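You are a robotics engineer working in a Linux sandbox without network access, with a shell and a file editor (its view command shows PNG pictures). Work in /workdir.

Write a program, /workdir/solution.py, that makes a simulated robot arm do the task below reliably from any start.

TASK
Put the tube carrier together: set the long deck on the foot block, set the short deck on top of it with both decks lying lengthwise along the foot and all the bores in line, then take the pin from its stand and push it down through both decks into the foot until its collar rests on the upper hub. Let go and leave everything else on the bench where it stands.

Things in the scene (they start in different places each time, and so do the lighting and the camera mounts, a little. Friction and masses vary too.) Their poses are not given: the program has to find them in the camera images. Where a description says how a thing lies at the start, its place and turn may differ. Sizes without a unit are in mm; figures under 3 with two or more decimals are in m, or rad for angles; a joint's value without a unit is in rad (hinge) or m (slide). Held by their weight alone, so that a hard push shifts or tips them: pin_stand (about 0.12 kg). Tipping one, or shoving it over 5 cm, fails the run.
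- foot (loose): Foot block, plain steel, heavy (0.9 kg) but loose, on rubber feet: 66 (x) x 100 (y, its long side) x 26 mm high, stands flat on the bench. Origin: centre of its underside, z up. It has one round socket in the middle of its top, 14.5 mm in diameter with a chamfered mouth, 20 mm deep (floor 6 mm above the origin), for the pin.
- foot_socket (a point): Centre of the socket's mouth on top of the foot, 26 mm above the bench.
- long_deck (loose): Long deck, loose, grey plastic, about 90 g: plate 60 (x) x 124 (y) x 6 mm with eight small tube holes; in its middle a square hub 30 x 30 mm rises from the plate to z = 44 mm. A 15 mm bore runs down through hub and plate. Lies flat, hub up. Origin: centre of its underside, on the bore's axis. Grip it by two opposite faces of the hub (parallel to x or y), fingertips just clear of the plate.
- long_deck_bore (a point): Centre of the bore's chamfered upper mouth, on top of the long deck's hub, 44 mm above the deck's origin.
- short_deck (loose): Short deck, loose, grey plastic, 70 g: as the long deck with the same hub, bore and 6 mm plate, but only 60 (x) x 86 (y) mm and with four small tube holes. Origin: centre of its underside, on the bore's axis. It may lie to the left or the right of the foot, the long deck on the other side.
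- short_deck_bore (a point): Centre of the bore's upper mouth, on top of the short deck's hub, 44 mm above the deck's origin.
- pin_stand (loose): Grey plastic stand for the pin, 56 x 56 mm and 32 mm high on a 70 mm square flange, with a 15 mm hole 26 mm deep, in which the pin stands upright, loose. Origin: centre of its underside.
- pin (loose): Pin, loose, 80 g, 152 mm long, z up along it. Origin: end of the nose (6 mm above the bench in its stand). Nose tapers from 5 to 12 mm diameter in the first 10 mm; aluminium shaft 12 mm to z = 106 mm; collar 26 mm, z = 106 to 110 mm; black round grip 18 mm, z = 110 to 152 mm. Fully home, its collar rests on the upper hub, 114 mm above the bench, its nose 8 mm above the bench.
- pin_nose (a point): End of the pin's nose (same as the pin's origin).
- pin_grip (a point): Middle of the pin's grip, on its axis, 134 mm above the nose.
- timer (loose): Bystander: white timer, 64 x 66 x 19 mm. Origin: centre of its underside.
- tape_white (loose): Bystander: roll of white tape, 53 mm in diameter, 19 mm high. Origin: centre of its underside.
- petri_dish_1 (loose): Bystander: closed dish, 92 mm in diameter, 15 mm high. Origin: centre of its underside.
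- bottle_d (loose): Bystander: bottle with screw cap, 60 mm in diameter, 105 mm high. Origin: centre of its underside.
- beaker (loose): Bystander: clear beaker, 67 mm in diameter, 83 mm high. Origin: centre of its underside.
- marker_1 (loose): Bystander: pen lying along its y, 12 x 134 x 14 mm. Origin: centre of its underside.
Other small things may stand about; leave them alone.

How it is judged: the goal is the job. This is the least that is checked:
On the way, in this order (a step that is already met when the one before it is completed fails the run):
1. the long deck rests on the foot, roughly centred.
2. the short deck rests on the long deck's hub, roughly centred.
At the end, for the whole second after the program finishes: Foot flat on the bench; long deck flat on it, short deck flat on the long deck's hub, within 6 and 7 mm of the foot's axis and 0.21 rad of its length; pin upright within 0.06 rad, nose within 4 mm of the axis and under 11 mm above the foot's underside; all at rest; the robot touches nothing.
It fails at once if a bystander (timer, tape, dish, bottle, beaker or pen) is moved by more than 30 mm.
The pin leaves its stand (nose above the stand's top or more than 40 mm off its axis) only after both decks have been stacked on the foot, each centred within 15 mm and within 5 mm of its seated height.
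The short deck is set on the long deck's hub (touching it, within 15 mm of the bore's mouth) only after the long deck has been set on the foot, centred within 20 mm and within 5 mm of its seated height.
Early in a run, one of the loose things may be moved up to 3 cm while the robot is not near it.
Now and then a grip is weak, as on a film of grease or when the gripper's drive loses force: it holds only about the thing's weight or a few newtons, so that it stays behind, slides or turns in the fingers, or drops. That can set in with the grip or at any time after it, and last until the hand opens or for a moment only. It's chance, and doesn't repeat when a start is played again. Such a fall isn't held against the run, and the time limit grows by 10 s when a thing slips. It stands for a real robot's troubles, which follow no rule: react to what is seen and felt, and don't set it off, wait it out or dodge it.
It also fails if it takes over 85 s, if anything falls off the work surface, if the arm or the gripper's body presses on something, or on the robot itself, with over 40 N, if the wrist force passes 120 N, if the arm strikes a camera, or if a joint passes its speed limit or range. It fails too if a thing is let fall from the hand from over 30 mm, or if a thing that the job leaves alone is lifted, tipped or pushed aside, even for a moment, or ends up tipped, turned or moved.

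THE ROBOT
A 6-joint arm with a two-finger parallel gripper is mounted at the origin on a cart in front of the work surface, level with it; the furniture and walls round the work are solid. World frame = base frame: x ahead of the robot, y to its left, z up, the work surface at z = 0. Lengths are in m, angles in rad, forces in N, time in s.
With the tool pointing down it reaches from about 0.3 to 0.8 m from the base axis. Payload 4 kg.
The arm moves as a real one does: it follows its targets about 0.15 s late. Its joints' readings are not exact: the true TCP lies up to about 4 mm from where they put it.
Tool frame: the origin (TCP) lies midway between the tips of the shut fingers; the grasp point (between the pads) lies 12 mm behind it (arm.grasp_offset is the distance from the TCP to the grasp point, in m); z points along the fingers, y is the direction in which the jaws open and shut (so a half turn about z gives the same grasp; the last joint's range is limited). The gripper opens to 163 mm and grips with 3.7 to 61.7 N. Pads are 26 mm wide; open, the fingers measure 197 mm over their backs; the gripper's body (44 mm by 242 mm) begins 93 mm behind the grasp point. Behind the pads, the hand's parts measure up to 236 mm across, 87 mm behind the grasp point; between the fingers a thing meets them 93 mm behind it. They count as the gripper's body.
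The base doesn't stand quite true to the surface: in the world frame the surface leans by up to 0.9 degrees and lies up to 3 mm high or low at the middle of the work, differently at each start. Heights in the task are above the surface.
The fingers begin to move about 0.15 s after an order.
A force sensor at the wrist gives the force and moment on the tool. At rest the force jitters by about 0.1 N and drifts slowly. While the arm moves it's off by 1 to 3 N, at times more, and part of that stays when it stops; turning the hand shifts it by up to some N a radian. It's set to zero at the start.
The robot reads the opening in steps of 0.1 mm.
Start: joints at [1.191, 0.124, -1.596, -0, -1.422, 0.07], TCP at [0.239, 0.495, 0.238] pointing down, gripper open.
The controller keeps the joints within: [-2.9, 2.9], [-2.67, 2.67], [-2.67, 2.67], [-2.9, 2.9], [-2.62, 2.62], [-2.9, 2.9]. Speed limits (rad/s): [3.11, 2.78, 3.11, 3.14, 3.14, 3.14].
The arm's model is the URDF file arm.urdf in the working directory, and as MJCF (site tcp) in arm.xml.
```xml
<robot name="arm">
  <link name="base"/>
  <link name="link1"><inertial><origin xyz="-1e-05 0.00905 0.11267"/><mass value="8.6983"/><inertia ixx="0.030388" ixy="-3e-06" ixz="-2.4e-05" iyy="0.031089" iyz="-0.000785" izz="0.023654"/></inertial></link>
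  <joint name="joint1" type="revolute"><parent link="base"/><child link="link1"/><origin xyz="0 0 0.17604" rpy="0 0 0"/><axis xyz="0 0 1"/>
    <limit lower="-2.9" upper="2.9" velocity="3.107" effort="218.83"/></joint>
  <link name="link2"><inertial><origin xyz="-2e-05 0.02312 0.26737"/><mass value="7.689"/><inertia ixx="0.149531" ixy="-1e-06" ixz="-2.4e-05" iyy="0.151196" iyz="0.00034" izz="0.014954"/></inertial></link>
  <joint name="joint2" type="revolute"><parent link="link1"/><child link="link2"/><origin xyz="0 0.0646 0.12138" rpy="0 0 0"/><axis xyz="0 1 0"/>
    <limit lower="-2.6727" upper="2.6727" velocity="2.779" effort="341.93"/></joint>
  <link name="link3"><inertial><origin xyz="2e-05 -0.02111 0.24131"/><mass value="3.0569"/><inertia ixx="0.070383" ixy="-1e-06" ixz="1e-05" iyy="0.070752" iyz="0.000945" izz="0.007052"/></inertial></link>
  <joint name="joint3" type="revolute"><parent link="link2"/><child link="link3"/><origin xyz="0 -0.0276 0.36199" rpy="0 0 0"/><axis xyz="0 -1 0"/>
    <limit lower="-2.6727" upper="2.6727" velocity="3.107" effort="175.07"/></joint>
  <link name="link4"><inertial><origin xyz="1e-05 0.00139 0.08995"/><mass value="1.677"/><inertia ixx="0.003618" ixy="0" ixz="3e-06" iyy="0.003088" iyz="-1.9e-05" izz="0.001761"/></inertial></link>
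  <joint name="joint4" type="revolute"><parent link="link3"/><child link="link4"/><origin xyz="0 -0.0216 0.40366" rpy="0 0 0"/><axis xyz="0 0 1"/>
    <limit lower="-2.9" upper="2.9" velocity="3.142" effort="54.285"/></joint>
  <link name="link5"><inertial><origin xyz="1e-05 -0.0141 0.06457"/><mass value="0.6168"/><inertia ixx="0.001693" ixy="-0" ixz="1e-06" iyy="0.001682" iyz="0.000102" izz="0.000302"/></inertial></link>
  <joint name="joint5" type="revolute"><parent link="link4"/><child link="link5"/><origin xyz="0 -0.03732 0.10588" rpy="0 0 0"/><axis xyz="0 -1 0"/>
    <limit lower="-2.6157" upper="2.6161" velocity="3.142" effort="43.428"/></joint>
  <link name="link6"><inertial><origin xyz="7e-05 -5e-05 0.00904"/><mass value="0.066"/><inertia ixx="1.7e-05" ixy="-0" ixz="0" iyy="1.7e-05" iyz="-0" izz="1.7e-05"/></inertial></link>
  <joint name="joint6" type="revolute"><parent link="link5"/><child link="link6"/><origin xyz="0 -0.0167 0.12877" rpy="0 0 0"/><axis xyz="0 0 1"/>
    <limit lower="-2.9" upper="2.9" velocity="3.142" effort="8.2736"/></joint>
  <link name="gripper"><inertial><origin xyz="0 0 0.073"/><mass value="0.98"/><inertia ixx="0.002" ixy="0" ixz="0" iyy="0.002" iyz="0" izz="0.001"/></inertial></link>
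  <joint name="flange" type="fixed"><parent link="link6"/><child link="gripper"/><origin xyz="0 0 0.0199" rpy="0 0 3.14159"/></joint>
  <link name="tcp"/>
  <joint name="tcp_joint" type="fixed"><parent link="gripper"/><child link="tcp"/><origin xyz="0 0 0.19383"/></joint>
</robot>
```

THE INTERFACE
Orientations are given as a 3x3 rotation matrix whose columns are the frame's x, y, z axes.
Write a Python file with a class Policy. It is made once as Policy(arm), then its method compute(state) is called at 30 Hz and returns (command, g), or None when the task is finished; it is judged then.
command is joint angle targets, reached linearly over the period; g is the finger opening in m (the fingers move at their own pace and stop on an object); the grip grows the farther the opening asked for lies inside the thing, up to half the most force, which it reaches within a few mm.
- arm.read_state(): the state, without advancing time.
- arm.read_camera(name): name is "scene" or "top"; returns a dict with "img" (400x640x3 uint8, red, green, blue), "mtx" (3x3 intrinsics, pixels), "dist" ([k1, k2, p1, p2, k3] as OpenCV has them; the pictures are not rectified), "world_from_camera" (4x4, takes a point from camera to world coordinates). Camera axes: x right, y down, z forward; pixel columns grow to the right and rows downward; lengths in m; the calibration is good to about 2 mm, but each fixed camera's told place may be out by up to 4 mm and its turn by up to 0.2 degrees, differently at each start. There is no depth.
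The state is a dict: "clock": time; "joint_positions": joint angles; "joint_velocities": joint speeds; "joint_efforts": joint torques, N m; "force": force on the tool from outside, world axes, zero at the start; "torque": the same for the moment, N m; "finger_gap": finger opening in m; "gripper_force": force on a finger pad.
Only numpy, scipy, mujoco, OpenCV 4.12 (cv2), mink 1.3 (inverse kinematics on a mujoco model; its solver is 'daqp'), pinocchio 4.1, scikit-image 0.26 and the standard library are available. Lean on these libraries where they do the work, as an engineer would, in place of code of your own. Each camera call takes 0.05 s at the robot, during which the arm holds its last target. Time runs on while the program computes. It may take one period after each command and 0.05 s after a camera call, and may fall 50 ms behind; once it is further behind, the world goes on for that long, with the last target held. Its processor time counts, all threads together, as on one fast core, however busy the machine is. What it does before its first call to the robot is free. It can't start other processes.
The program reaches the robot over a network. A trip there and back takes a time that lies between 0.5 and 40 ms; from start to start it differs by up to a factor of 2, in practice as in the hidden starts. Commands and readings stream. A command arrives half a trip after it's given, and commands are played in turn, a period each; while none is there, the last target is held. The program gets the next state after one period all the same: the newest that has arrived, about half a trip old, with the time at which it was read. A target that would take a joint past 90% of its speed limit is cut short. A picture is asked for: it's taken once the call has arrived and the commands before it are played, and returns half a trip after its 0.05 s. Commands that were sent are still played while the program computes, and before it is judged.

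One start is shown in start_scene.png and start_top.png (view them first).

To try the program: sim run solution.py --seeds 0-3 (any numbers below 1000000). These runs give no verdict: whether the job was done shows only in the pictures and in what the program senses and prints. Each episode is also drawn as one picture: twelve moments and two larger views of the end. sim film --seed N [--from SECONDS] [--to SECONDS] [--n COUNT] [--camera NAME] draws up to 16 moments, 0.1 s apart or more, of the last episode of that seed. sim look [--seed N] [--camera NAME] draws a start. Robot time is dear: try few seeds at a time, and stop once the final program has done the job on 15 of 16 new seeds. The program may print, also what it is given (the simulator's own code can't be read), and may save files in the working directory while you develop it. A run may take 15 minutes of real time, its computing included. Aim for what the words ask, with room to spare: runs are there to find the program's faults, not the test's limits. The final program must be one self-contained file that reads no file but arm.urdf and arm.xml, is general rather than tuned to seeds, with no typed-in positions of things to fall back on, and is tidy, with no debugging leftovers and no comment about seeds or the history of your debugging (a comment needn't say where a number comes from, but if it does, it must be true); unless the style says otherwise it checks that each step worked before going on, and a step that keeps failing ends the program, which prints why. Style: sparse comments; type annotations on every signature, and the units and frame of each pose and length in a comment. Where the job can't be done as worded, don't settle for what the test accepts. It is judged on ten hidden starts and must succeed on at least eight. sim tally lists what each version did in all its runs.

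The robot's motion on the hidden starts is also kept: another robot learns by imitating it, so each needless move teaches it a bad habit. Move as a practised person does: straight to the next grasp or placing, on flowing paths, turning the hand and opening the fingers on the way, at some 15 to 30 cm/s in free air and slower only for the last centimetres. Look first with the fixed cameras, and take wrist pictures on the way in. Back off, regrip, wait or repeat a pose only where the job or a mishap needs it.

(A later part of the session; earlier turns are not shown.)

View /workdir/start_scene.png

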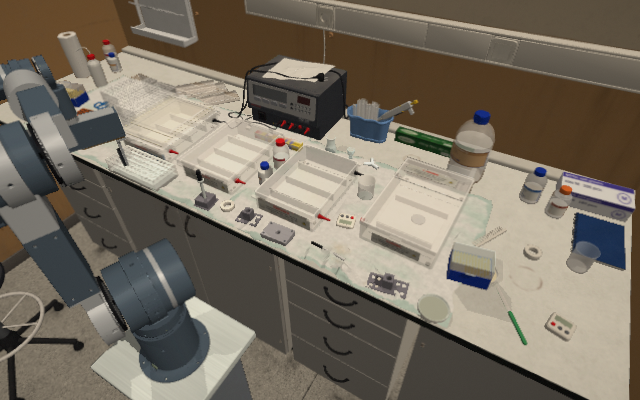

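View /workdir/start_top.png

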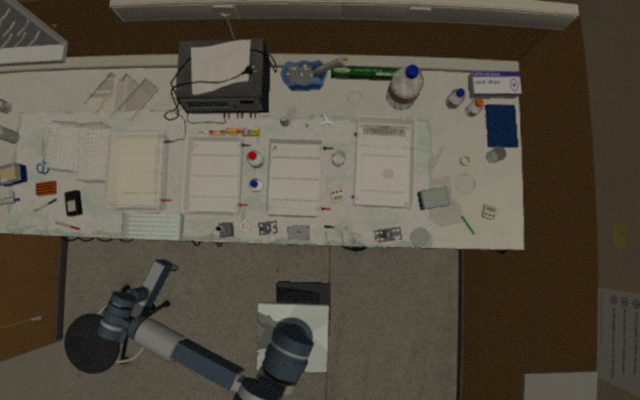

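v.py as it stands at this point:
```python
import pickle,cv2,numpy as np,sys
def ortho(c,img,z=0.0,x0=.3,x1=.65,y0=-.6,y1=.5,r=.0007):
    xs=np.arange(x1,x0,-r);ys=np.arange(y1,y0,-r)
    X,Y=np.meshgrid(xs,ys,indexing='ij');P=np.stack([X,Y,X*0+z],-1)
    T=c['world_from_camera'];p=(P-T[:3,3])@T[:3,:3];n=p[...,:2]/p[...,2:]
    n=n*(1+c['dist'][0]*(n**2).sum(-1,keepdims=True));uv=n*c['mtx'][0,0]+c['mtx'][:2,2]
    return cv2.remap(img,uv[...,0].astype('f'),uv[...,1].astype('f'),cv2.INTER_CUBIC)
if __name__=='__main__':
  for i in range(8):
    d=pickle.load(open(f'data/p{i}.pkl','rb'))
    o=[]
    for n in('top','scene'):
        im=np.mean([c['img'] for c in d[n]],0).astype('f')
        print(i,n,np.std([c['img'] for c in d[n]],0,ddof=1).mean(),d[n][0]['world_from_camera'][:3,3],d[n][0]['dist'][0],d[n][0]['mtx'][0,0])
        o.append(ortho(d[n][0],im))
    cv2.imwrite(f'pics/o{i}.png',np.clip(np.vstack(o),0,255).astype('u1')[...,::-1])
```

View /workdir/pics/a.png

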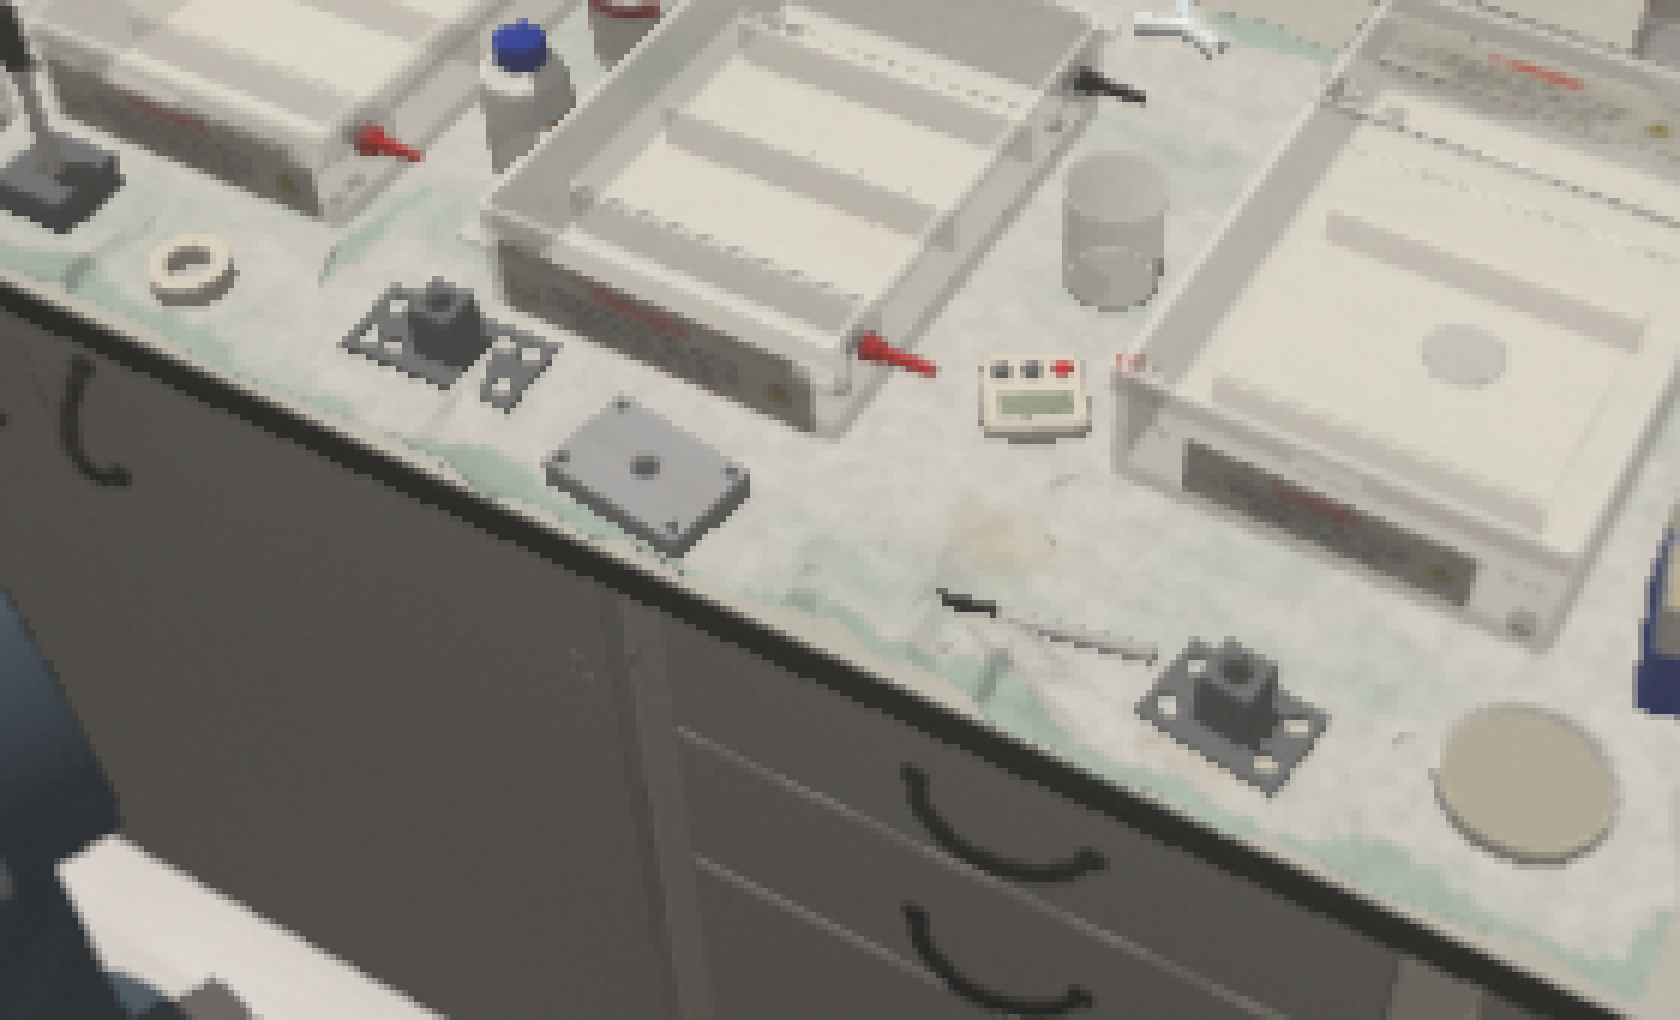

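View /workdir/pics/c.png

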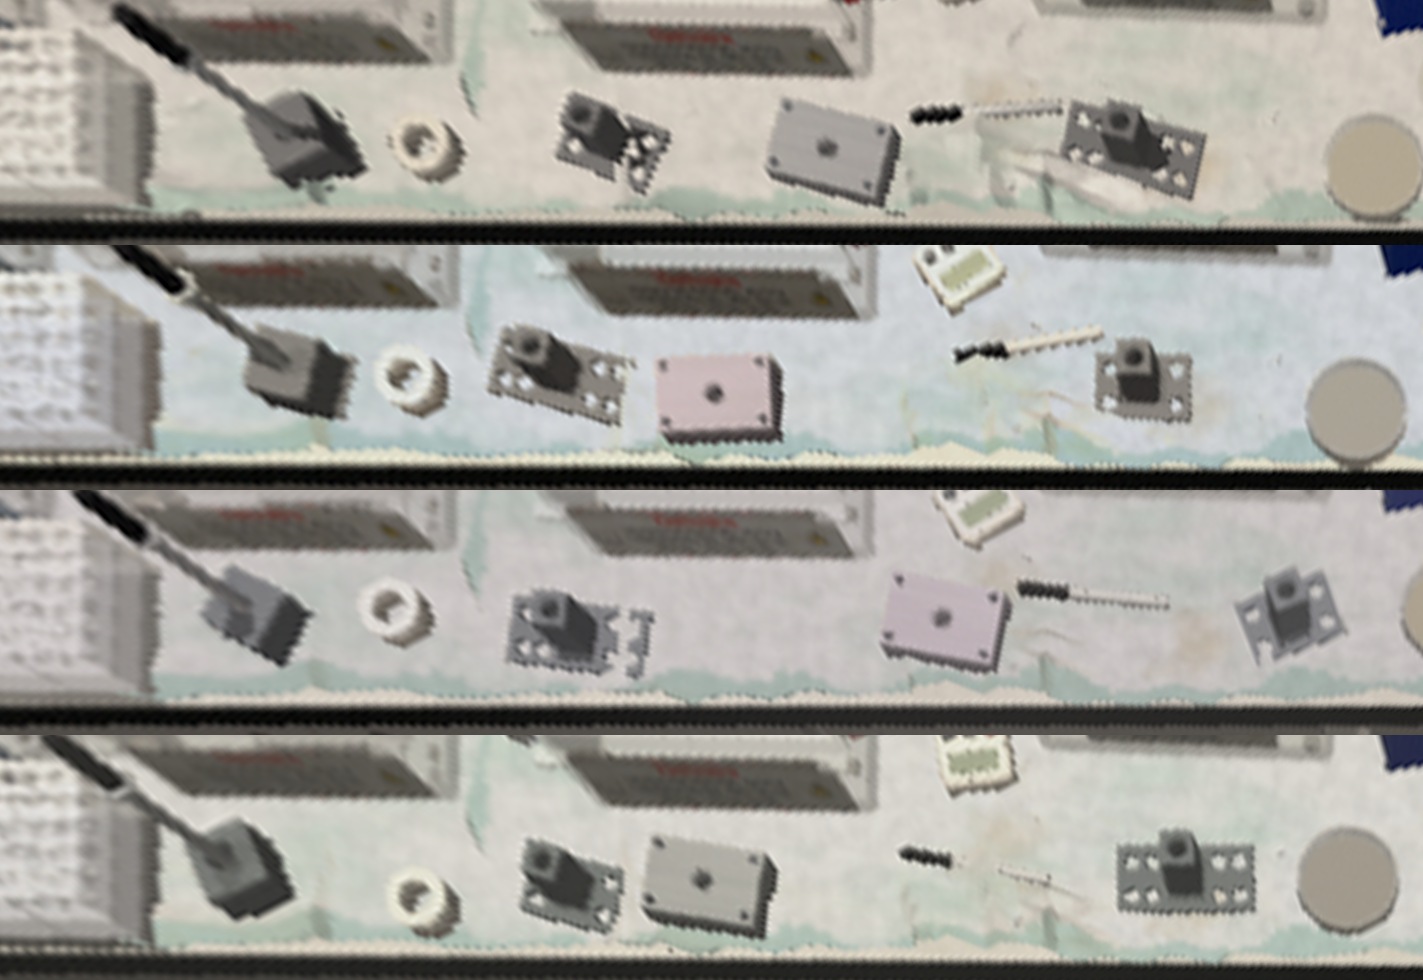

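```bash
cd /workdir; cat > v3.py <<'E'
import pickle,cv2,numpy as np
from v import ortho
o=[]
for i,y in ((1,-.325),(3,-.277),(7,-.39),(0,-.39),(5,-.35)):
    d=pickle.load(open(f'data/p{i}.pkl','rb'))
    o.append(ortho(d['scene'][0],d['scene'][0]['img'],0.006,.43,.59,y-.15,y+.08,.0004)[:400,:570])
o.append(o[0]*0)
cv2.imwrite('pics/b.png',np.vstack([np.hstack(o[:3]),np.hstack(o[3:])])[...,::-1])
d=pickle.load(open(f'data/p1.pkl','rb'))
a=cv2.resize(d['scene'][0]['img'][70:230,50:250],None,fx=5,fy=5,interpolation=cv2.INTER_NEAREST)
b=cv2.resize(d['top'][0]['img'][200:360,90:290],None,fx=5,fy=5,interpolation=cv2.INTER_NEAREST)
cv2.imwrite('pics/a.png',np.hstack([a,b])[...,::-1])
import mujoco
m=mujoco.MjModel.from_xml_path('arm.xml');dd=mujoco.MjData(m);dd.qpos[:]=d['st']['joint_positions'];mujoco.mj_forward(m,dd);print(dd.site_xpos,dd.site_xmat.reshape(3,3),d['go'])
E
python v3.py
```

View /workdir/pics/a.png

View /workdir/pics/b.png

```text
[[0.23891082 0.49482451 0.23766317]] [[ 4.34785707e-01  9.00533731e-01 -6.22711414e-04]
 [ 9.00532521e-01 -4.34786146e-01 -1.47860513e-03]
 [-1.60228009e-03  8.21044998e-05 -9.99998713e-01]] 0.0115
```

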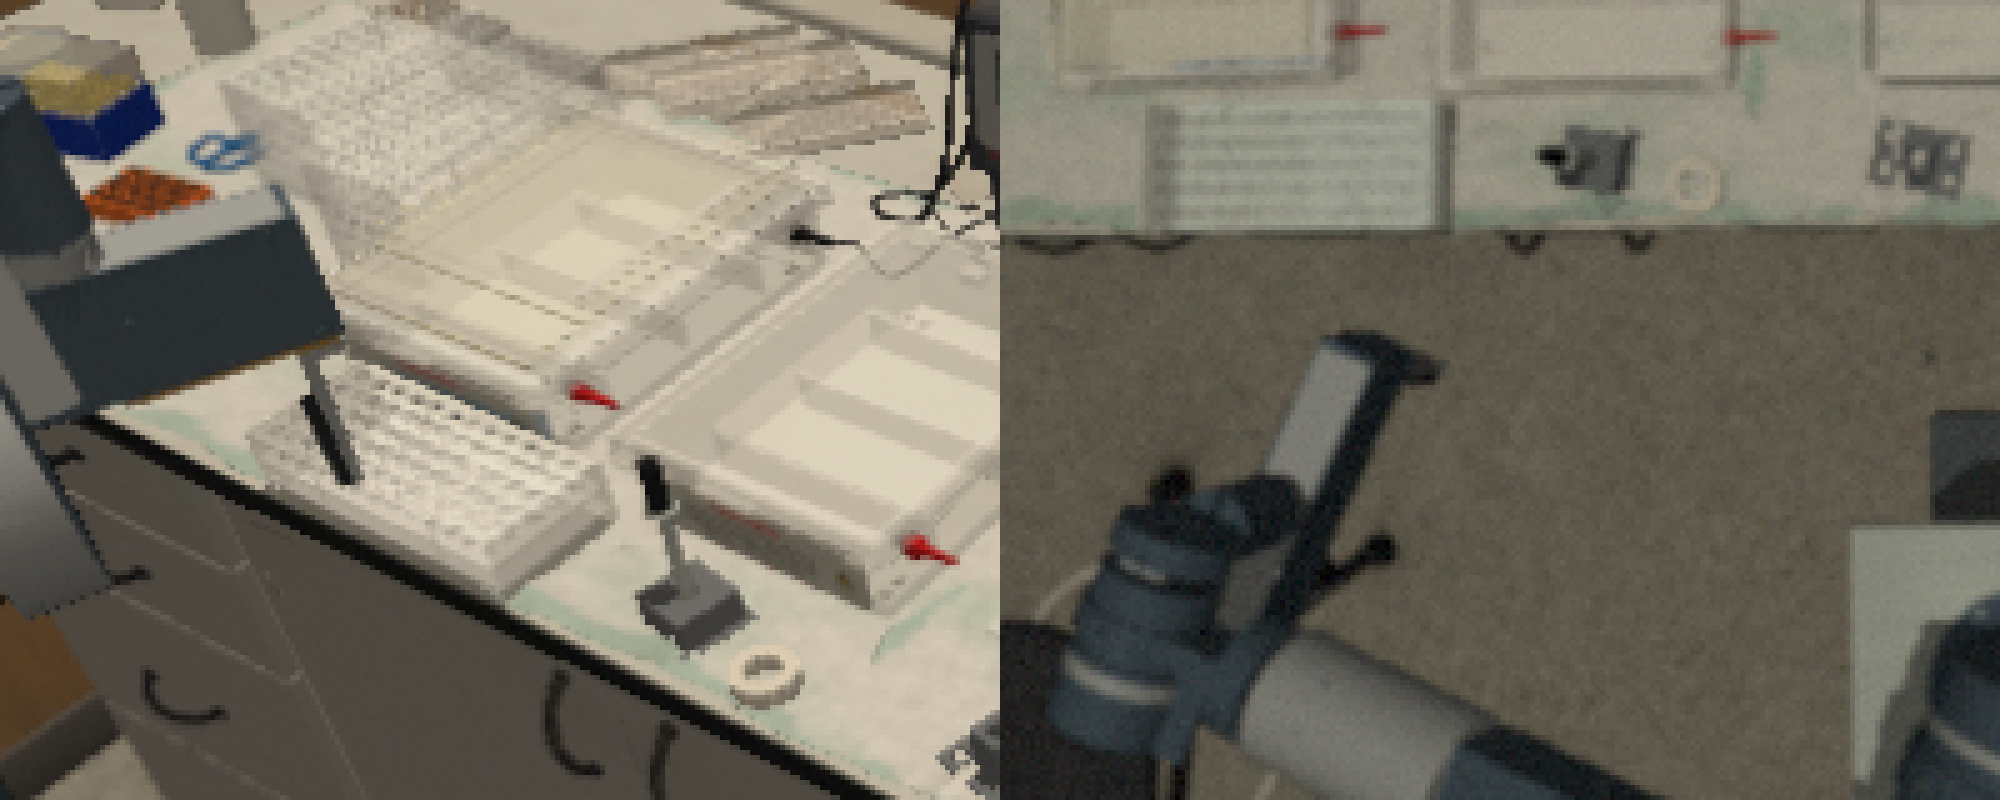

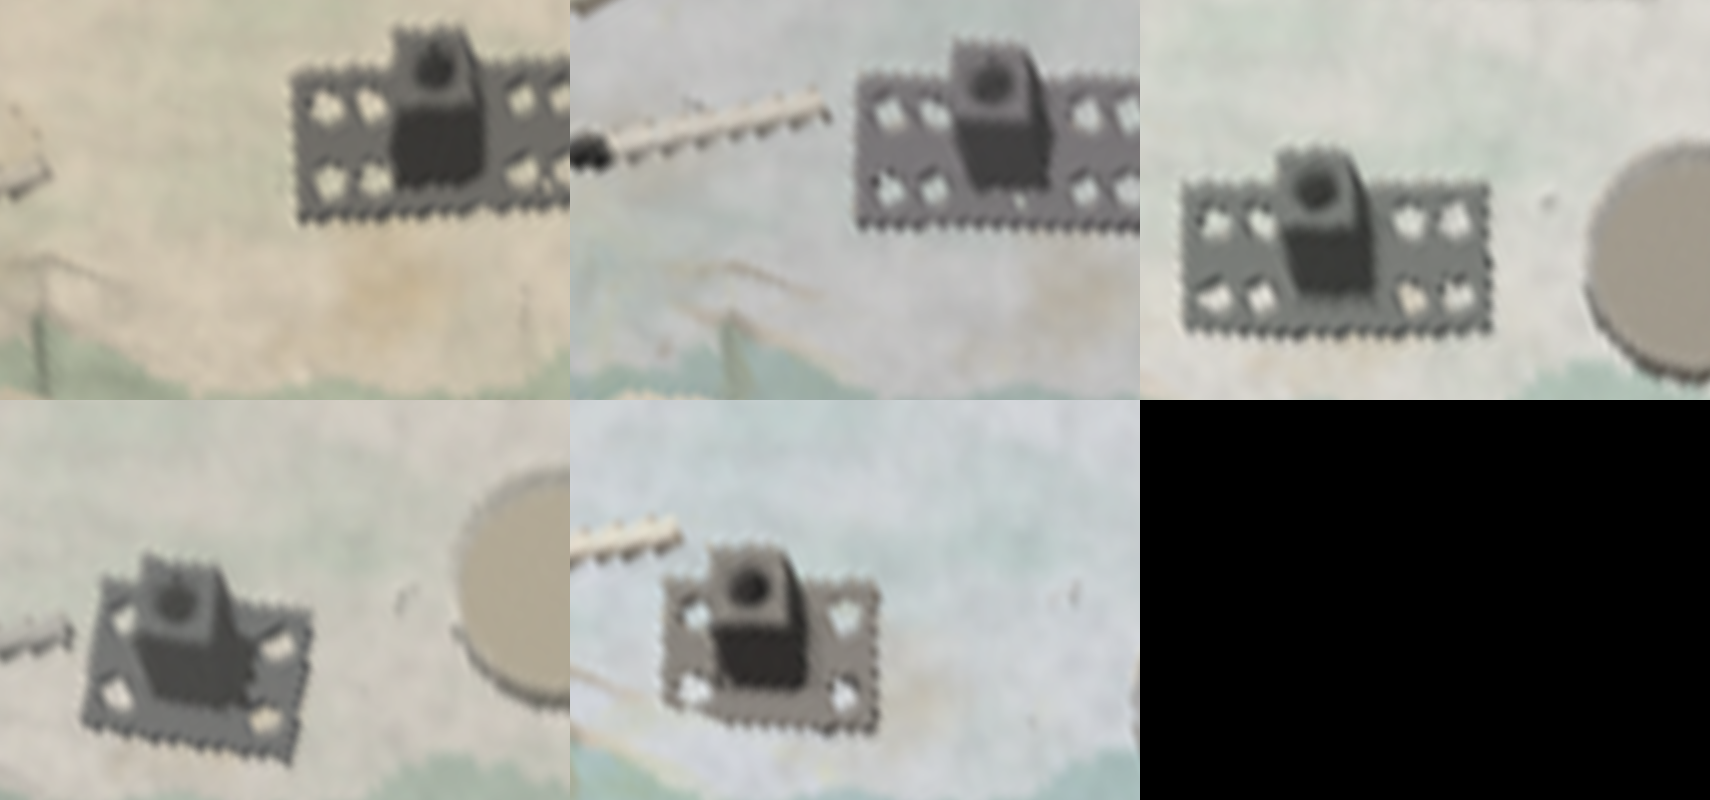

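```bash
cd /workdir; cat > vis.py <<'E'
from __future__ import annotations

import time
from collections.abc import Callable, Generator, Sequence
from dataclasses import dataclass, field

import cv2
import mink
import mujoco
import numpy as np
from scipy.spatial.transform import Rotation

cv2.setNumThreads(1)

Array = np.ndarray
type Steps[T] = Generator[None, None, T]


def pose(xyz: Sequence[float], yaw: float = 0.0, lean: Sequence[float] = (0.0, 0.0)) -> Array:
    """4x4 pose at xyz (m), turned by yaw about z, then leaned about its own x and y (rad)."""
    result = np.eye(4)
    result[:3, :3] = cv2.Rodrigues(np.array([0.0, 0.0, yaw]))[0] @ cv2.Rodrigues(np.array([*lean, 0.0]))[0]
    result[:3, 3] = xyz
    return result


class Shape:
    """Convex patches, listed bottom to top. Built in mm and kept in m, in the part's frame."""

    def __init__(self, centre: float) -> None:
        self.centre = np.array([0.0, 0.0, centre / 1000])
        self.points = np.zeros((0, 3))
        self.normals = np.zeros((0, 3))
        self.patches: list[tuple[int, int, int]] = []
        self.paints: list[tuple[str, float]] = []

    def patch(self, points: Sequence, normal: Sequence[float], name: str, grey: float) -> None:
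        if (name, grey) not in self.paints:
            self.paints.append((name, grey))
        self.patches.append((len(self.points), len(self.points) + len(points), self.paints.index((name, grey))))
        self.points = np.vstack([self.points, np.array(points) / 1000])
        self.normals = np.vstack([self.normals, normal])

    def box(self, size: tuple[float, float], low: float, high: float, name: str, side: float, top: float,
            y: float = 0.0) -> None:
        corners = np.array([(1, -1), (1, 1), (-1, 1), (-1, -1)]) * size / 2 + (0, y)
        for i, normal in enumerate([(1, 0, 0), (0, 1, 0), (-1, 0, 0), (0, -1, 0)]):
            a, b = corners[i], corners[(i + 1) % 4]
            self.patch([(*a, low), (*b, low), (*b, high), (*a, high)], normal, f"{name} side {i % 2}", side)
        self.patch([(*c, high) for c in corners], (0, 0, 1), f"{name} top", top)

    def round(self, rings: Sequence[tuple[float, float]], name: str, grey: float, x: float = 0.0,
              y: float = 0.0) -> None:
        """A disc, cylinder or cone through rings of (diameter, height)."""
        turn = np.linspace(0, 2 * np.pi, 12, endpoint=False)
        points = [(x + d / 2 * np.cos(a), y + d / 2 * np.sin(a), z) for d, z in rings for a in turn]
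        self.patch(points, (0, 0, len(rings) == 1), name, grey)


def deck_shape(length: float, rows: Sequence[float], hx=15.5, hd=12.5, bd=17) -> Shape:
    shape = Shape(15)
    shape.box((60, length), 0, 6, "plate", 0.7, 0.5)
    for y in rows:
        for sx, sy in ((1, 1), (1, -1), (-1, 1), (-1, -1)):
            shape.round([(hd, 6)], "hole", 0.9, hx * sx, y * sy)
    shape.box((30, 30), 6, 44, "hub", 0.27, 0.5)
    shape.round([(bd, 44)], "bore", 0.3)
    return shape


def foot_shape(low=8, sx=25, sy=42, sd=7, bd=17) -> Shape:
    shape = Shape(26)
    shape.box((66, 100), low - 5, low, "feet", 0.8, 0.8)
    shape.box((66, 100), low, 26, "block", 0.35, 0.75)
    for x, y in ((1, 1), (1, -1), (-1, 1), (-1, -1)):
        shape.round([(sd, 26)], "screw", 0.35, sx * x, sy * y)
    shape.round([(bd, 26)], "socket", 0.35)
    return shape


def stand_shape() -> Shape:
    shape = Shape(25)
    shape.box((70, 70), 0, 4, "flange", 0.9, 0.8)
    shape.box((56, 56), 4, 32, "block", 0.27, 0.5)
    return shape


def pin_shape(hidden: float) -> Shape:
    """The pin without its lowest `hidden` mm."""
    shape = Shape(120)
    shape.round([(12, max(hidden, 10)), (12, 106)] + ([] if hidden else [(5, 0)]), "shaft", 0.55)
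    shape.round([(26, 106), (26, 110)], "collar", 0.65)
    shape.round([(18, 110), (18, 152)], "grip", 0.1)
    return shape


FOOT, STAND = foot_shape(), stand_shape()
LONG_DECK, SHORT_DECK = deck_shape(124, (30, 49)), deck_shape(86, (30,))
PIN, STANDING_PIN = pin_shape(0), pin_shape(26)

type Scene = list[tuple[Shape, Array]]  # shapes with their world poses, farthest from the camera first


class View:
    """One picture with its told calibration."""

    FINE = 5  # subpixels per pixel when drawing

    def __init__(self, name: str, shot: dict) -> None:
        self.name = name
        self.image = shot["img"].astype(np.float32)
        self.matrix, self.distortion = shot["mtx"], shot["dist"]
        self.rotation, self.place = shot["world_from_camera"][:3, :3], shot["world_from_camera"][:3, 3]

    def project(self, points: Array) -> Array:
        """World points (m) to pixels."""
        local = (points - self.place) @ self.rotation
        flat = local[..., :2] / local[..., 2:]
        k1, k2, _, _, k3 = self.distortion
        r2 = (flat ** 2).sum(-1, keepdims=True)
        return flat * (1 + r2 * (k1 + r2 * (k2 + r2 * k3))) * np.diag(self.matrix)[:2] + self.matrix[:2, 2]

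    def lift(self, pixel: Array, height: float) -> Array:
        """The world point (m) at the given world height that is seen at this pixel."""
        flat = cv2.undistortPoints(np.array([[pixel]], float), self.matrix, self.distortion).ravel()
        ray = self.rotation @ (*flat, 1.0)
        return self.place + ray * (height - self.place[2]) / ray[2]

    def window(self, scene: Scene, margin: int) -> Array:
        """Pixel box (left, top, width, height) round the scene."""
        pixels = np.vstack([self.project(s.points @ at[:3, :3].T + at[:3, 3]) for s, at in scene])
        low = np.clip(np.floor(pixels.min(0)) - margin, 0, np.array(self.image.shape[1::-1]) - 8)
        high = np.clip(np.ceil(pixels.max(0)) + margin + 1, low + 8, self.image.shape[1::-1])
        return np.r_[low, high - low].astype(int)

    def crop(self, box: Array) -> Array:
        return self.image[box[1]:box[1] + box[3], box[0]:box[0] + box[2]]

    def draw(self, scene: Scene, box: Array, fine: int = FINE) -> Array:
        """Paint numbers on a subpixel grid; 0 is the background."""
        canvas = np.zeros((box[3] * fine, box[2] * fine), np.uint8)
        first = 1
        for shape, at in scene:
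            points = shape.points @ at[:3, :3].T + at[:3, 3]
            grid = np.rint(((self.project(points) - box[:2] + 0.5) * fine - 0.5) * 16).astype(np.int32)
            facing = shape.normals @ at[:3, :3].T @ (self.place - points[0]) >= 0
            for (start, end, paint), shown in zip(shape.patches, facing):
                if shown:
                    cv2.fillConvexPoly(canvas, cv2.convexHull(grid[start:end]), first + paint, cv2.LINE_8, 4)
            first += len(shape.paints)
        return canvas

    def shares(self, scene: Scene, box: Array, blur: float) -> Array:
        """How much of each pixel each paint covers: height x width x paints."""
        count = 1 + sum(len(shape.paints) for shape, _ in scene)
        rows, columns = np.arange(box[3] * self.FINE) // self.FINE, np.arange(box[2] * self.FINE) // self.FINE
        cells = (rows * box[2] * count)[:, None] + columns * count + self.draw(scene, box)
        hits = np.bincount(cells.ravel(), minlength=box[2] * box[3] * count).astype(np.float32)
        return cv2.GaussianBlur(hits.reshape(box[3], box[2], count) / self.FINE ** 2, (5, 5), blur)


BLUR = {"scene": 0.7, "top": 0.9}
SOFTEN = 0.6


@dataclass
class Fit:
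    values: Array
    score: float
    dbg: tuple = ()


def refine(view: View, build: Callable[[Array], Scene], start: Sequence[float], steps: Sequence[float],
           hidden: Scene = (), rounds: int = 8) -> Steps[Fit]:
    values, steps = np.array(start, float), np.array(steps)
    box = view.window(build(values), 7)
    seen = cv2.GaussianBlur(view.crop(box), (5, 5), SOFTEN)
    clear = cv2.dilate(view.draw(hidden, box, 1), np.ones((3, 3))) == 0
    trust = np.ones(clear.shape)
    blur = BLUR[view.name]
    for _ in range(rounds):
        shares = view.shares(build(values), box, blur)
        near = cv2.dilate((shares[..., 0] < 0.7).astype(np.uint8), np.ones((3, 3)))
        free = ((near == 0) & clear).astype(np.float32)
        spread = sum(w * cv2.GaussianBlur(np.dstack([seen * free[..., None], free]), (0, 0), s)
                     for w, s in ((1, 1.2), (0.01, 4)))
        ground = (spread[..., :3] + 1e-9 * np.median(seen)) / (spread[..., 3:] + 1e-9)
        used = (cv2.dilate(near, np.ones((3, 3))) > 0) & clear
        cover, ground, pixels = shares[used].astype(float), ground[used], seen[used]
        target = pixels - cover[:, :1] * ground
        weight = trust[used]
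        for _ in range(2):
            weighted = cover[:, 1:].T * weight
            normal = weighted @ cover[:, 1:] + 1e-3 * np.eye(len(weighted))
            colours = np.linalg.solve(normal, weighted @ target)
            error = target - cover[:, 1:] @ colours
            size = np.linalg.norm(error, axis=1)
            weight = 1 / (1 + (size / (3 * np.median(size) + 6)) ** 2)
        trust[used] = weight
        slopes = []
        for change in np.diag(steps):
            slope = (view.shares(build(values + change), box, blur) - view.shares(build(values - change), box, blur))[used] / 2
            slope = slope[:, :1] * ground + slope[:, 1:] @ colours
            slopes.append(slope - cover[:, 1:] @ np.linalg.solve(normal, weighted @ slope))
            yield
        slopes = np.array(slopes)
        move = np.linalg.solve(np.einsum("anc,n,bnc->ab", slopes, weight, slopes) + 100 * np.eye(len(steps)),
                               np.einsum("anc,n,nc->a", slopes, weight, error))
        values += np.clip(1.3 * move, -3, 3) * steps
        if np.abs(move).max() < 0.08:
            break
    mod = seen.copy(); mod[used] -= error; mod[~used]*=.6
    return Fit(values, 1 - size.mean() / np.linalg.norm(pixels - ground, axis=1).mean(), (seen, mod, size.mean()))


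def match(view: View, scene: Scene, reach: int, hidden: Scene = ()) -> tuple[float, Array]:
    """Best correlation of the scene's sketch within `reach` pixels, and the pixel shift at which it's found."""
    box, area = view.window(scene, 3), view.window(scene, 3 + reach)
    greys = np.array([1.0] + [grey for shape, _ in scene for _, grey in shape.paints], np.float32)
    sketch = cv2.resize(greys[view.draw(scene, box, 2)], box[2:], interpolation=cv2.INTER_AREA)
    sketch = cv2.GaussianBlur(sketch, (3, 3), 0.6)
    mask = cv2.dilate((sketch < 0.97).astype(np.uint8), np.ones((3, 3)))
    picture = cv2.cvtColor(view.crop(area), cv2.COLOR_RGB2GRAY)
    scores = np.nan_to_num(cv2.matchTemplate(picture, sketch, cv2.TM_CCOEFF_NORMED, mask=mask), posinf=0, neginf=0)
    _, best, _, at = cv2.minMaxLoc(scores)
    return best, at + area[:2] - box[:2]
E
cat > t1.py <<'E'
import os;os.environ['OPENBLAS_NUM_THREADS']='1'
import pickle,sys
from vis import *
def run(g):
    try:
        while True: next(g)
    except StopIteration as e: return e.value
B={'foot':lambda p:[(FOOT,pose((p[0],p[1],0),p[2]))],'long':lambda p:[(LONG_DECK,pose((p[0],p[1],0),p[2]))],'short':lambda p:[(SHORT_DECK,pose((p[0],p[1],0),p[2]))],
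'pin':lambda p:[(STAND,pose((p[0],p[1],0),p[2])),(STANDING_PIN,pose((p[0],p[1],.006)))]}
rows=[];res={}
for i in range(8):
    d=pickle.load(open(f'data/p{i}.pkl','rb'));S=View('scene',d['scene'][0]);T=View('top',d['top'][0]);row=[]
    for n,b in B.items():
        t=time.process_time();c=[]
        for y in np.arange(-.5,.6,.2):
            for yaw in np.arange(-1.57,1.5 if n!='pin' else -.1,np.pi/12):
                s,sh=match(S,b((.5,y,yaw)),32)
                p=S.lift(S.project(np.array([.5,y,.02]))+sh,.02)
                c.append((s,p[0],p[1],yaw))
        c.sort(reverse=True);k=[]
        for a in c:
            if all(np.hypot(a[1]-q[1],a[2]-q[2])>.05 for q in k):k.append(a)
        t1=time.process_time()
        f=run(refine(S,b,k[0][1:],(.001,.001,.025)));t2=time.process_time()
        s,sh=match(T,b(f.values),4);p=T.lift(T.project(np.r_[f.values[:2],.02])+sh,.02)
        g=run(refine(T,b,(p[0],p[1],f.values[2]),(.001,.001,.025)))
        res[i,n]=(f.values,g.values)
        print(i,n,np.round([(a[0],a[2]) for a in k[:3]],2).tolist(),'%.2f %.2f'%(t1-t,t2-t1),f.values.round(4),'%.2f'%f.score,'top %.2f %.2f'%(s,g.score),((g.values-f.values)*1000).round(1))
        for ff in (f,g):
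          for im in ff.dbg[:2]:
            z=np.zeros((70,56,3));im=im[:70,:56];z[:im.shape[0],:im.shape[1]]=im;row.append(z)
    rows.append(np.hstack(row))
pickle.dump(res,open('res.pkl','wb'))
cv2.imwrite('pics/a.png',cv2.resize(np.clip(np.vstack(rows),0,255).astype('u1'),None,fx=2.2,fy=2.2,interpolation=cv2.INTER_NEAREST)[...,::-1])
E
python t1.py
```

View /workdir/pics/a.png

```text
0 foot [[0.82, -0.03], [0.54, 0.47], [0.53, 0.57]] 1.71 0.04 [ 0.4694 -0.0328 -0.1648] 0.85 top 0.32 0.75 [ -0.6   0.1 -15.4]
0 long [[0.88, 0.14], [0.76, -0.39], [0.68, 0.44]] 1.73 0.02 [0.5081 0.1395 0.0419] 0.84 top 0.86 0.81 [ 1.4 -4.5 -8.8]
0 short [[0.88, -0.39], [0.77, 0.14], [0.69, 0.45]] 1.57 0.03 [ 0.4815 -0.3896 -0.1628] 0.91 top 0.94 0.89 [4.9 1.5 3.7]
0 pin [[0.88, 0.45], [0.47, 0.15], [0.46, -0.05]] 0.92 0.03 [ 0.5014  0.4488 -1.5641] 0.75 top 0.85 0.81 [ -2.5 -10.2  20.8]
1 foot [[0.89, -0.04], [0.63, 0.41], [0.55, 0.56]] 1.75 0.03 [ 0.4916 -0.0383  0.006 ] 0.78 top 0.88 0.85 [-6.7  3.4 11. ]
1 long [[0.82, -0.42], [0.73, 0.09], [0.63, 0.39]] 1.82 0.03 [ 0.5338 -0.4246  0.0534] 0.91 top 0.92 0.90 [-4.6  6.5 -6.3]
1 short [[0.89, 0.09], [0.79, -0.42], [0.7, 0.4]] 1.84 0.02 [ 0.4822  0.0926 -0.2349] 0.86 top 0.87 0.80 [-5.1  3.4  8.3]
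1 pin [[0.86, 0.39], [0.48, -0.06], [0.45, -0.43]] 0.85 0.04 [ 0.4872  0.3904 -0.2504] 0.84 top 0.88 0.85 [-4.8  2.8 50.8]
2 foot [[0.82, -0.13], [0.6, 0.47], [0.51, 0.29]] 1.49 0.02 [ 0.4708 -0.1311  0.0525] 0.85 top 0.41 0.69 [ 1.8 -1.8  5.9]
2 long [[0.86, -0.4], [0.73, 0.06], [0.66, 0.44]] 2.01 0.04 [ 0.4957 -0.4002 -0.1911] 0.90 top 0.89 0.87 [ 3.4 -2.1 -6.9]
2 short [[0.83, -0.4], [0.83, 0.06], [0.71, 0.44]] 1.70 0.04 [ 0.4957 -0.4    -0.1985] 0.87 top 0.79 0.81 [ 3.5 -2.6 -8.3]
2 pin [[0.88, 0.45], [0.47, -0.11], [0.45, 0.05]] 1.07 0.10 [ 0.4833  0.4441 -0.2606] 0.77 top 0.82 0.78 [ 1.7 -3.3 14.9]
3 foot [[0.75, -0.09], [0.51, -0.54], [0.51, 0.47]] 1.76 0.04 [ 0.4828 -0.0869 -0.1338] 0.84 top -0.24 0.82 [ -4.2  -1.2 -20.6]
3 long [[0.93, -0.37], [0.79, 0.21], [0.63, 0.43]] 1.69 0.02 [ 0.5285 -0.3734 -0.0093] 0.91 top 0.91 0.87 [-5.9 -0.2  4.8]
3 short [[0.89, 0.22], [0.85, -0.37], [0.68, 0.44]] 1.60 0.03 [ 0.4615  0.2158 -0.1612] 0.84 top 0.85 0.77 [ -0.7  -2.3 -10.6]
3 pin [[0.87, 0.44], [0.5, 0.22], [0.48, -0.36]] 0.86 0.06 [ 0.478   0.44   -1.3244] 0.83 top 0.85 0.83 [ 0.7 -4.9  0.5]
4 foot [[0.92, -0.08], [0.6, 0.57], [0.56, 0.4]] 1.85 0.02 [ 0.4703 -0.0789 -0.2557] 0.83 top 0.83 0.79 [ 5.2 -2.4  8. ]
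4 long [[0.87, -0.34], [0.71, 0.12], [0.61, 0.38]] 1.77 0.04 [ 0.4805 -0.3405 -0.2567] 0.82 top 0.86 0.82 [ 8.3 -0.8  7.9]
4 short [[0.82, 0.12], [0.8, -0.34], [0.67, 0.39]] 1.63 0.03 [ 0.4858  0.1242 -0.4032] 0.82 top 0.84 0.80 [ 5.4 -4.6  7.5]
4 pin [[0.84, 0.39], [0.46, -0.1], [0.46, 0.13]] 0.92 0.03 [ 0.4793  0.3907 -1.0835] 0.80 top 0.85 0.79 [  1.6  -9.4 -42.2]
5 foot [[0.8, 0.02], [0.61, 0.56], [0.6, 0.41]] 1.65 0.03 [0.4698 0.0225 0.0342] 0.83 top -0.12 0.43 [ 10.9 -12.6  65.5]
5 long [[0.9, 0.17], [0.79, -0.35], [0.61, 0.4]] 1.89 0.02 [ 0.4978  0.1697 -0.2605] 0.88 top 0.85 0.82 [-1.4 -2.4  9.6]
5 short [[0.9, -0.35], [0.84, 0.17], [0.67, 0.4]] 1.66 0.02 [ 0.4879 -0.3504 -0.0251] 0.87 top 0.76 0.80 [ 1.1  3.7 -8.6]
5 pin [[0.83, 0.39], [0.47, 0.18], [0.46, -0.0]] 1.05 0.10 [ 0.492   0.3955 -0.2712] 0.82 top 0.86 0.83 [-2.3 -5.3 27.5]
6 foot [[0.7, -0.18], [0.58, 0.56], [0.57, 0.45]] 1.79 0.04 [ 0.4889 -0.1772 -0.192 ] 0.79 top -0.14 0.71 [ -0.5  -7.4 -74.2]
6 long [[0.81, 0.16], [0.73, -0.48], [0.71, 0.43]] 1.77 0.04 [ 0.4831  0.1545 -0.1192] 0.80 top 0.79 0.70 [ -4.2  -7.3 -16.2]
6 short [[0.87, -0.48], [0.78, 0.17], [0.7, 0.43]] 1.68 0.04 [ 0.4996 -0.4816  0.3635] 0.88 top 0.86 0.81 [-3.  -3.8 19.8]
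6 pin [[0.84, 0.44], [0.52, 0.17], [0.41, -0.48]] 0.95 0.05 [ 0.4955  0.4317 -0.5138] 0.77 top 0.85 0.78 [ -6.5  -9.7 -15.2]
7 foot [[0.81, 0.03], [0.53, -0.35], [0.51, 0.47]] 1.94 0.05 [ 0.4709  0.0314 -0.1715] 0.86 top 0.39 0.68 [ 4.2  0.8 -9.2]
7 long [[0.91, -0.39], [0.78, 0.16], [0.63, 0.44]] 1.87 0.02 [ 0.4856 -0.3891  0.0047] 0.91 top 0.91 0.88 [ 9.8  3.6 21.6]
7 short [[0.92, 0.16], [0.86, -0.39], [0.67, 0.45]] 1.81 0.03 [ 0.4746  0.1586 -0.2574] 0.89 top 0.91 0.84 [ 4.  -1.2 14.1]
7 pin [[0.85, 0.45], [0.51, 0.15], [0.47, 0.01]] 0.96 0.09 [ 0.4834  0.4442 -1.138 ] 0.83 top 0.83 0.84 [-1.1 -5.4  1.7]
```

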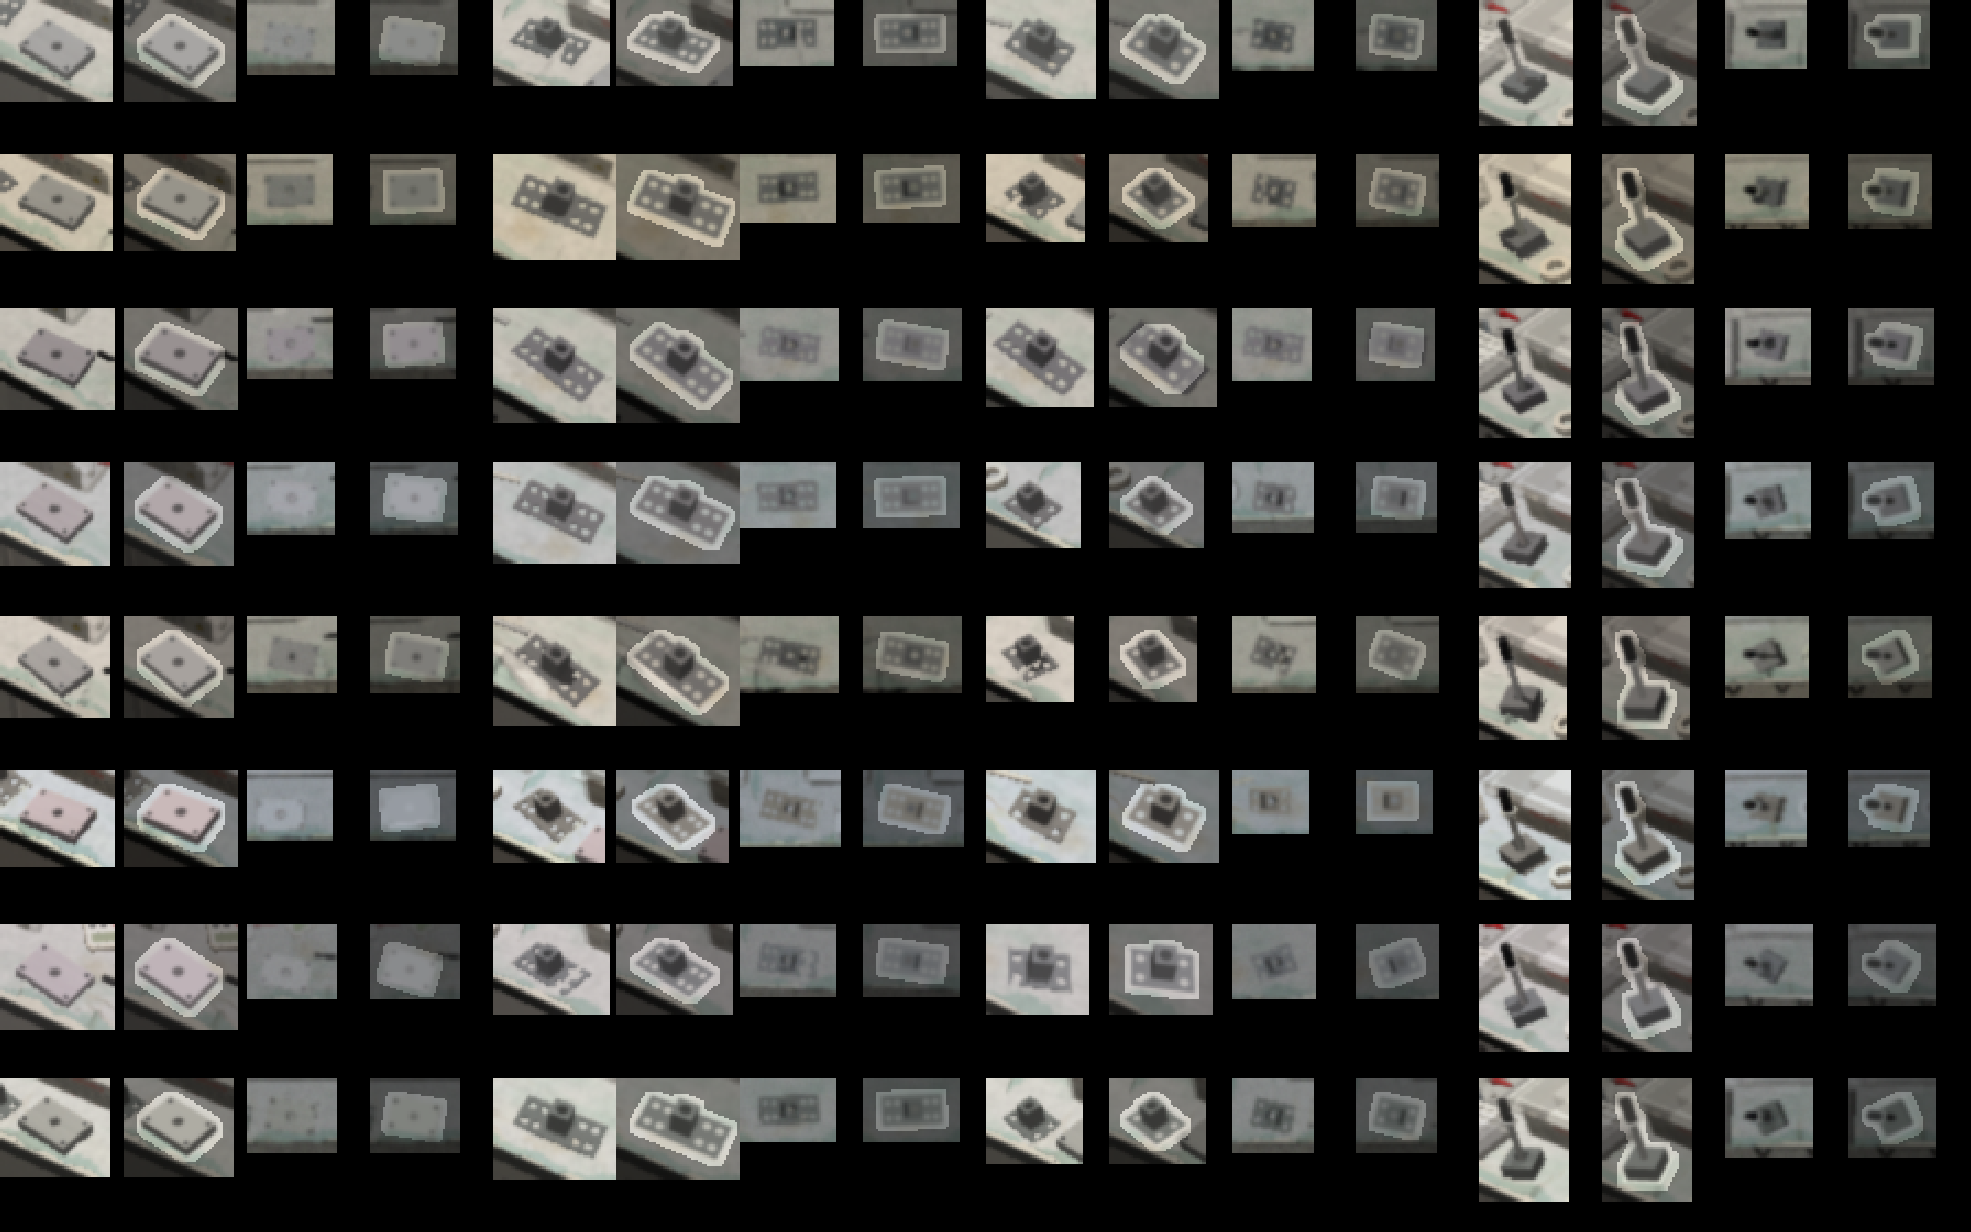

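```bash
cd /workdir; cat > t2.py <<'E'
import os;os.environ['OPENBLAS_NUM_THREADS']='1'
import pickle,sys
import vis
from vis import *
def run(g):
    try:
        while True: next(g)
    except StopIteration as e: return e.value
res=pickle.load(open('res.pkl','rb'));np.set_printoptions(suppress=True,linewidth=160)
V=[pickle.load(open(f'data/p{i}.pkl','rb')) for i in range(8)]
for i,d in enumerate(V):
    S=View('scene',d['scene'][0]);v=res[i,'foot'][0]
    f=run(refine(S,lambda p:[(foot_shape(*p[3:]),pose((p[0],p[1],0),p[2]))],[*v,8,25,42,7,17],(.001,.001,.025,1,1,1,1,1),rounds=20));print('foot',((f.values[:3]-v)*1000).round(1),f.values[3:].round(1),round(f.score,2))
for i,d in enumerate(V):
    S=View('scene',d['scene'][0]);v=res[i,'long'][0]
    f=run(refine(S,lambda p:[(deck_shape(124,p[3:5],*p[5:]),pose((p[0],p[1],0),p[2]))],[*v,30,49,15.5,12.5,17],(.001,.001,.025,1,1,1,1,1),rounds=20));print('long',((f.values[:3]-v)*1000).round(1),f.values[3:].round(1),round(f.score,2))
for i,d in enumerate(V):
    if i==2: continue
    S=View('scene',d['scene'][0]);v=res[i,'short'][0]
    f=run(refine(S,lambda p:[(deck_shape(86,p[3:4],*p[4:]),pose((p[0],p[1],0),p[2]))],[*v,30,15.5,12.5,17],(.001,.001,.025,1,1,1,1),rounds=20));print('short',((f.values[:3]-v)*1000).round(1),f.values[3:].round(1),round(f.score,2))
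for k,n in enumerate(('scene','top')):
  for b in (.5,.6,.7,.8,.9,1,1.1):
    BLUR[n]=b
    print(n,b,np.mean([run(refine(View(n,d[n][0]),lambda p:[(LONG_DECK,pose((p[0],p[1],0),p[2]))],res[i,'long'][k],(.001,.001,.025))).dbg[2] for i,d in enumerate(V)]))
a=np.random.rand(110,120).astype('f');b=np.random.rand(40,50).astype('f')
for nm,f in (('mt',lambda:cv2.matchTemplate(a,b,cv2.TM_CCORR)),('mtn',lambda:cv2.matchTemplate(a,b,cv2.TM_CCOEFF_NORMED)),('f2',lambda:cv2.filter2D(a,-1,b)),('draw',lambda:S.draw([(LONG_DECK,pose((.5,0,0)))],S.window([(LONG_DECK,pose((.5,0,0)))],3),2))):
    t=time.process_time()
    for _ in range(100):f()
    print(nm,(time.process_time()-t)*10,'ms')
E
python t2.py
```

```text
foot [0.1 0.1 0.4] [ 7.5 25.1 42.8  6.1 16.3] 0.85
foot [-0.9 -0.1 -3.7] [11.4 24.9 42.   5.  16.3] 0.81
foot [-0.7 -0.4  1.8] [12.  25.3 41.4  4.6 15.9] 0.88
foot [-0.2 -0.  -0.7] [ 9.2 24.9 42.2  5.8 16.7] 0.84
foot [0.1 0.  0.1] [ 7.9 24.8 42.1  6.4 17. ] 0.83
foot [ 0.  -0.   0.5] [ 8.  24.8 42.4  6.5 15.9] 0.83
foot [-0.3 -0.2 -3.6] [10.6 25.2 42.3  6.6 16.5] 0.81
foot [ 0.1  0.  -0.3] [ 7.4 24.9 42.2  5.8 16.5] 0.86
long [ 0.1  0.1 -0. ] [29.9 48.7 14.9 10.3 15.6] 0.85
long [ 0.   0.  -0.4] [30.1 47.8 14.9 11.  15. ] 0.92
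long [-0.1 -0.   2.4] [29.6 48.  15.1 10.7 16.4] 0.91
long [-0.  -0.  -0.7] [30.3 48.2 15.2  9.7 15.3] 0.92
long [-0.1 -0.   1.7] [29.9 47.9 15.1  9.6 16. ] 0.83
long [0.  0.  2.2] [30.8 49.7 15.2  9.3 15.9] 0.88
long [-0.2 -0.2 -3.5] [37.9 40.9 14.5 22.8 11.9] 0.84
long [-0.  -0.1  0.4] [29.9 48.1 15.  10.3 15.9] 0.92
short [-0.   0.  -0.9] [30.3 15.  10.8 15.1] 0.92
short [-0.1  0.1  5.8] [30.  15.   8.1 13.7] 0.87
short [-0.  -0.2  3.1] [29.6 14.8  9.5 14.4] 0.85
short [-0.1 -0.   2.4] [30.2 15.1  9.  15.5] 0.83
short [-0.1 -0.1 -7.4] [29.5 15.6 10.3 15.9] 0.88
short [0.  0.  1.5] [30.4 14.6 11.5 15.3] 0.89
short [ 0.  -0.  11.2] [30.6 14.8  9.1 14.5] 0.89
scene 0.5 10.813424235276813
scene 0.6 10.311988828753336
scene 0.7 10.415521675344692
scene 0.8 10.852570704356676
scene 0.9 11.410585559058172
scene 1 12.105160124459182
scene 1.1 12.787173894683178
top 0.5 7.225828334144164
top 0.6 6.507062745226506
top 0.7 6.100229148841469
top 0.8 5.971129440818331
top 0.9 6.044011846869686
top 1 6.245857687886179
top 1.1 6.488333991587588
mt 0.20942200000000355 ms
mtn 0.31470344000000594 ms
f2 8.520210729999995 ms
draw 0.5442577999999898 ms
```

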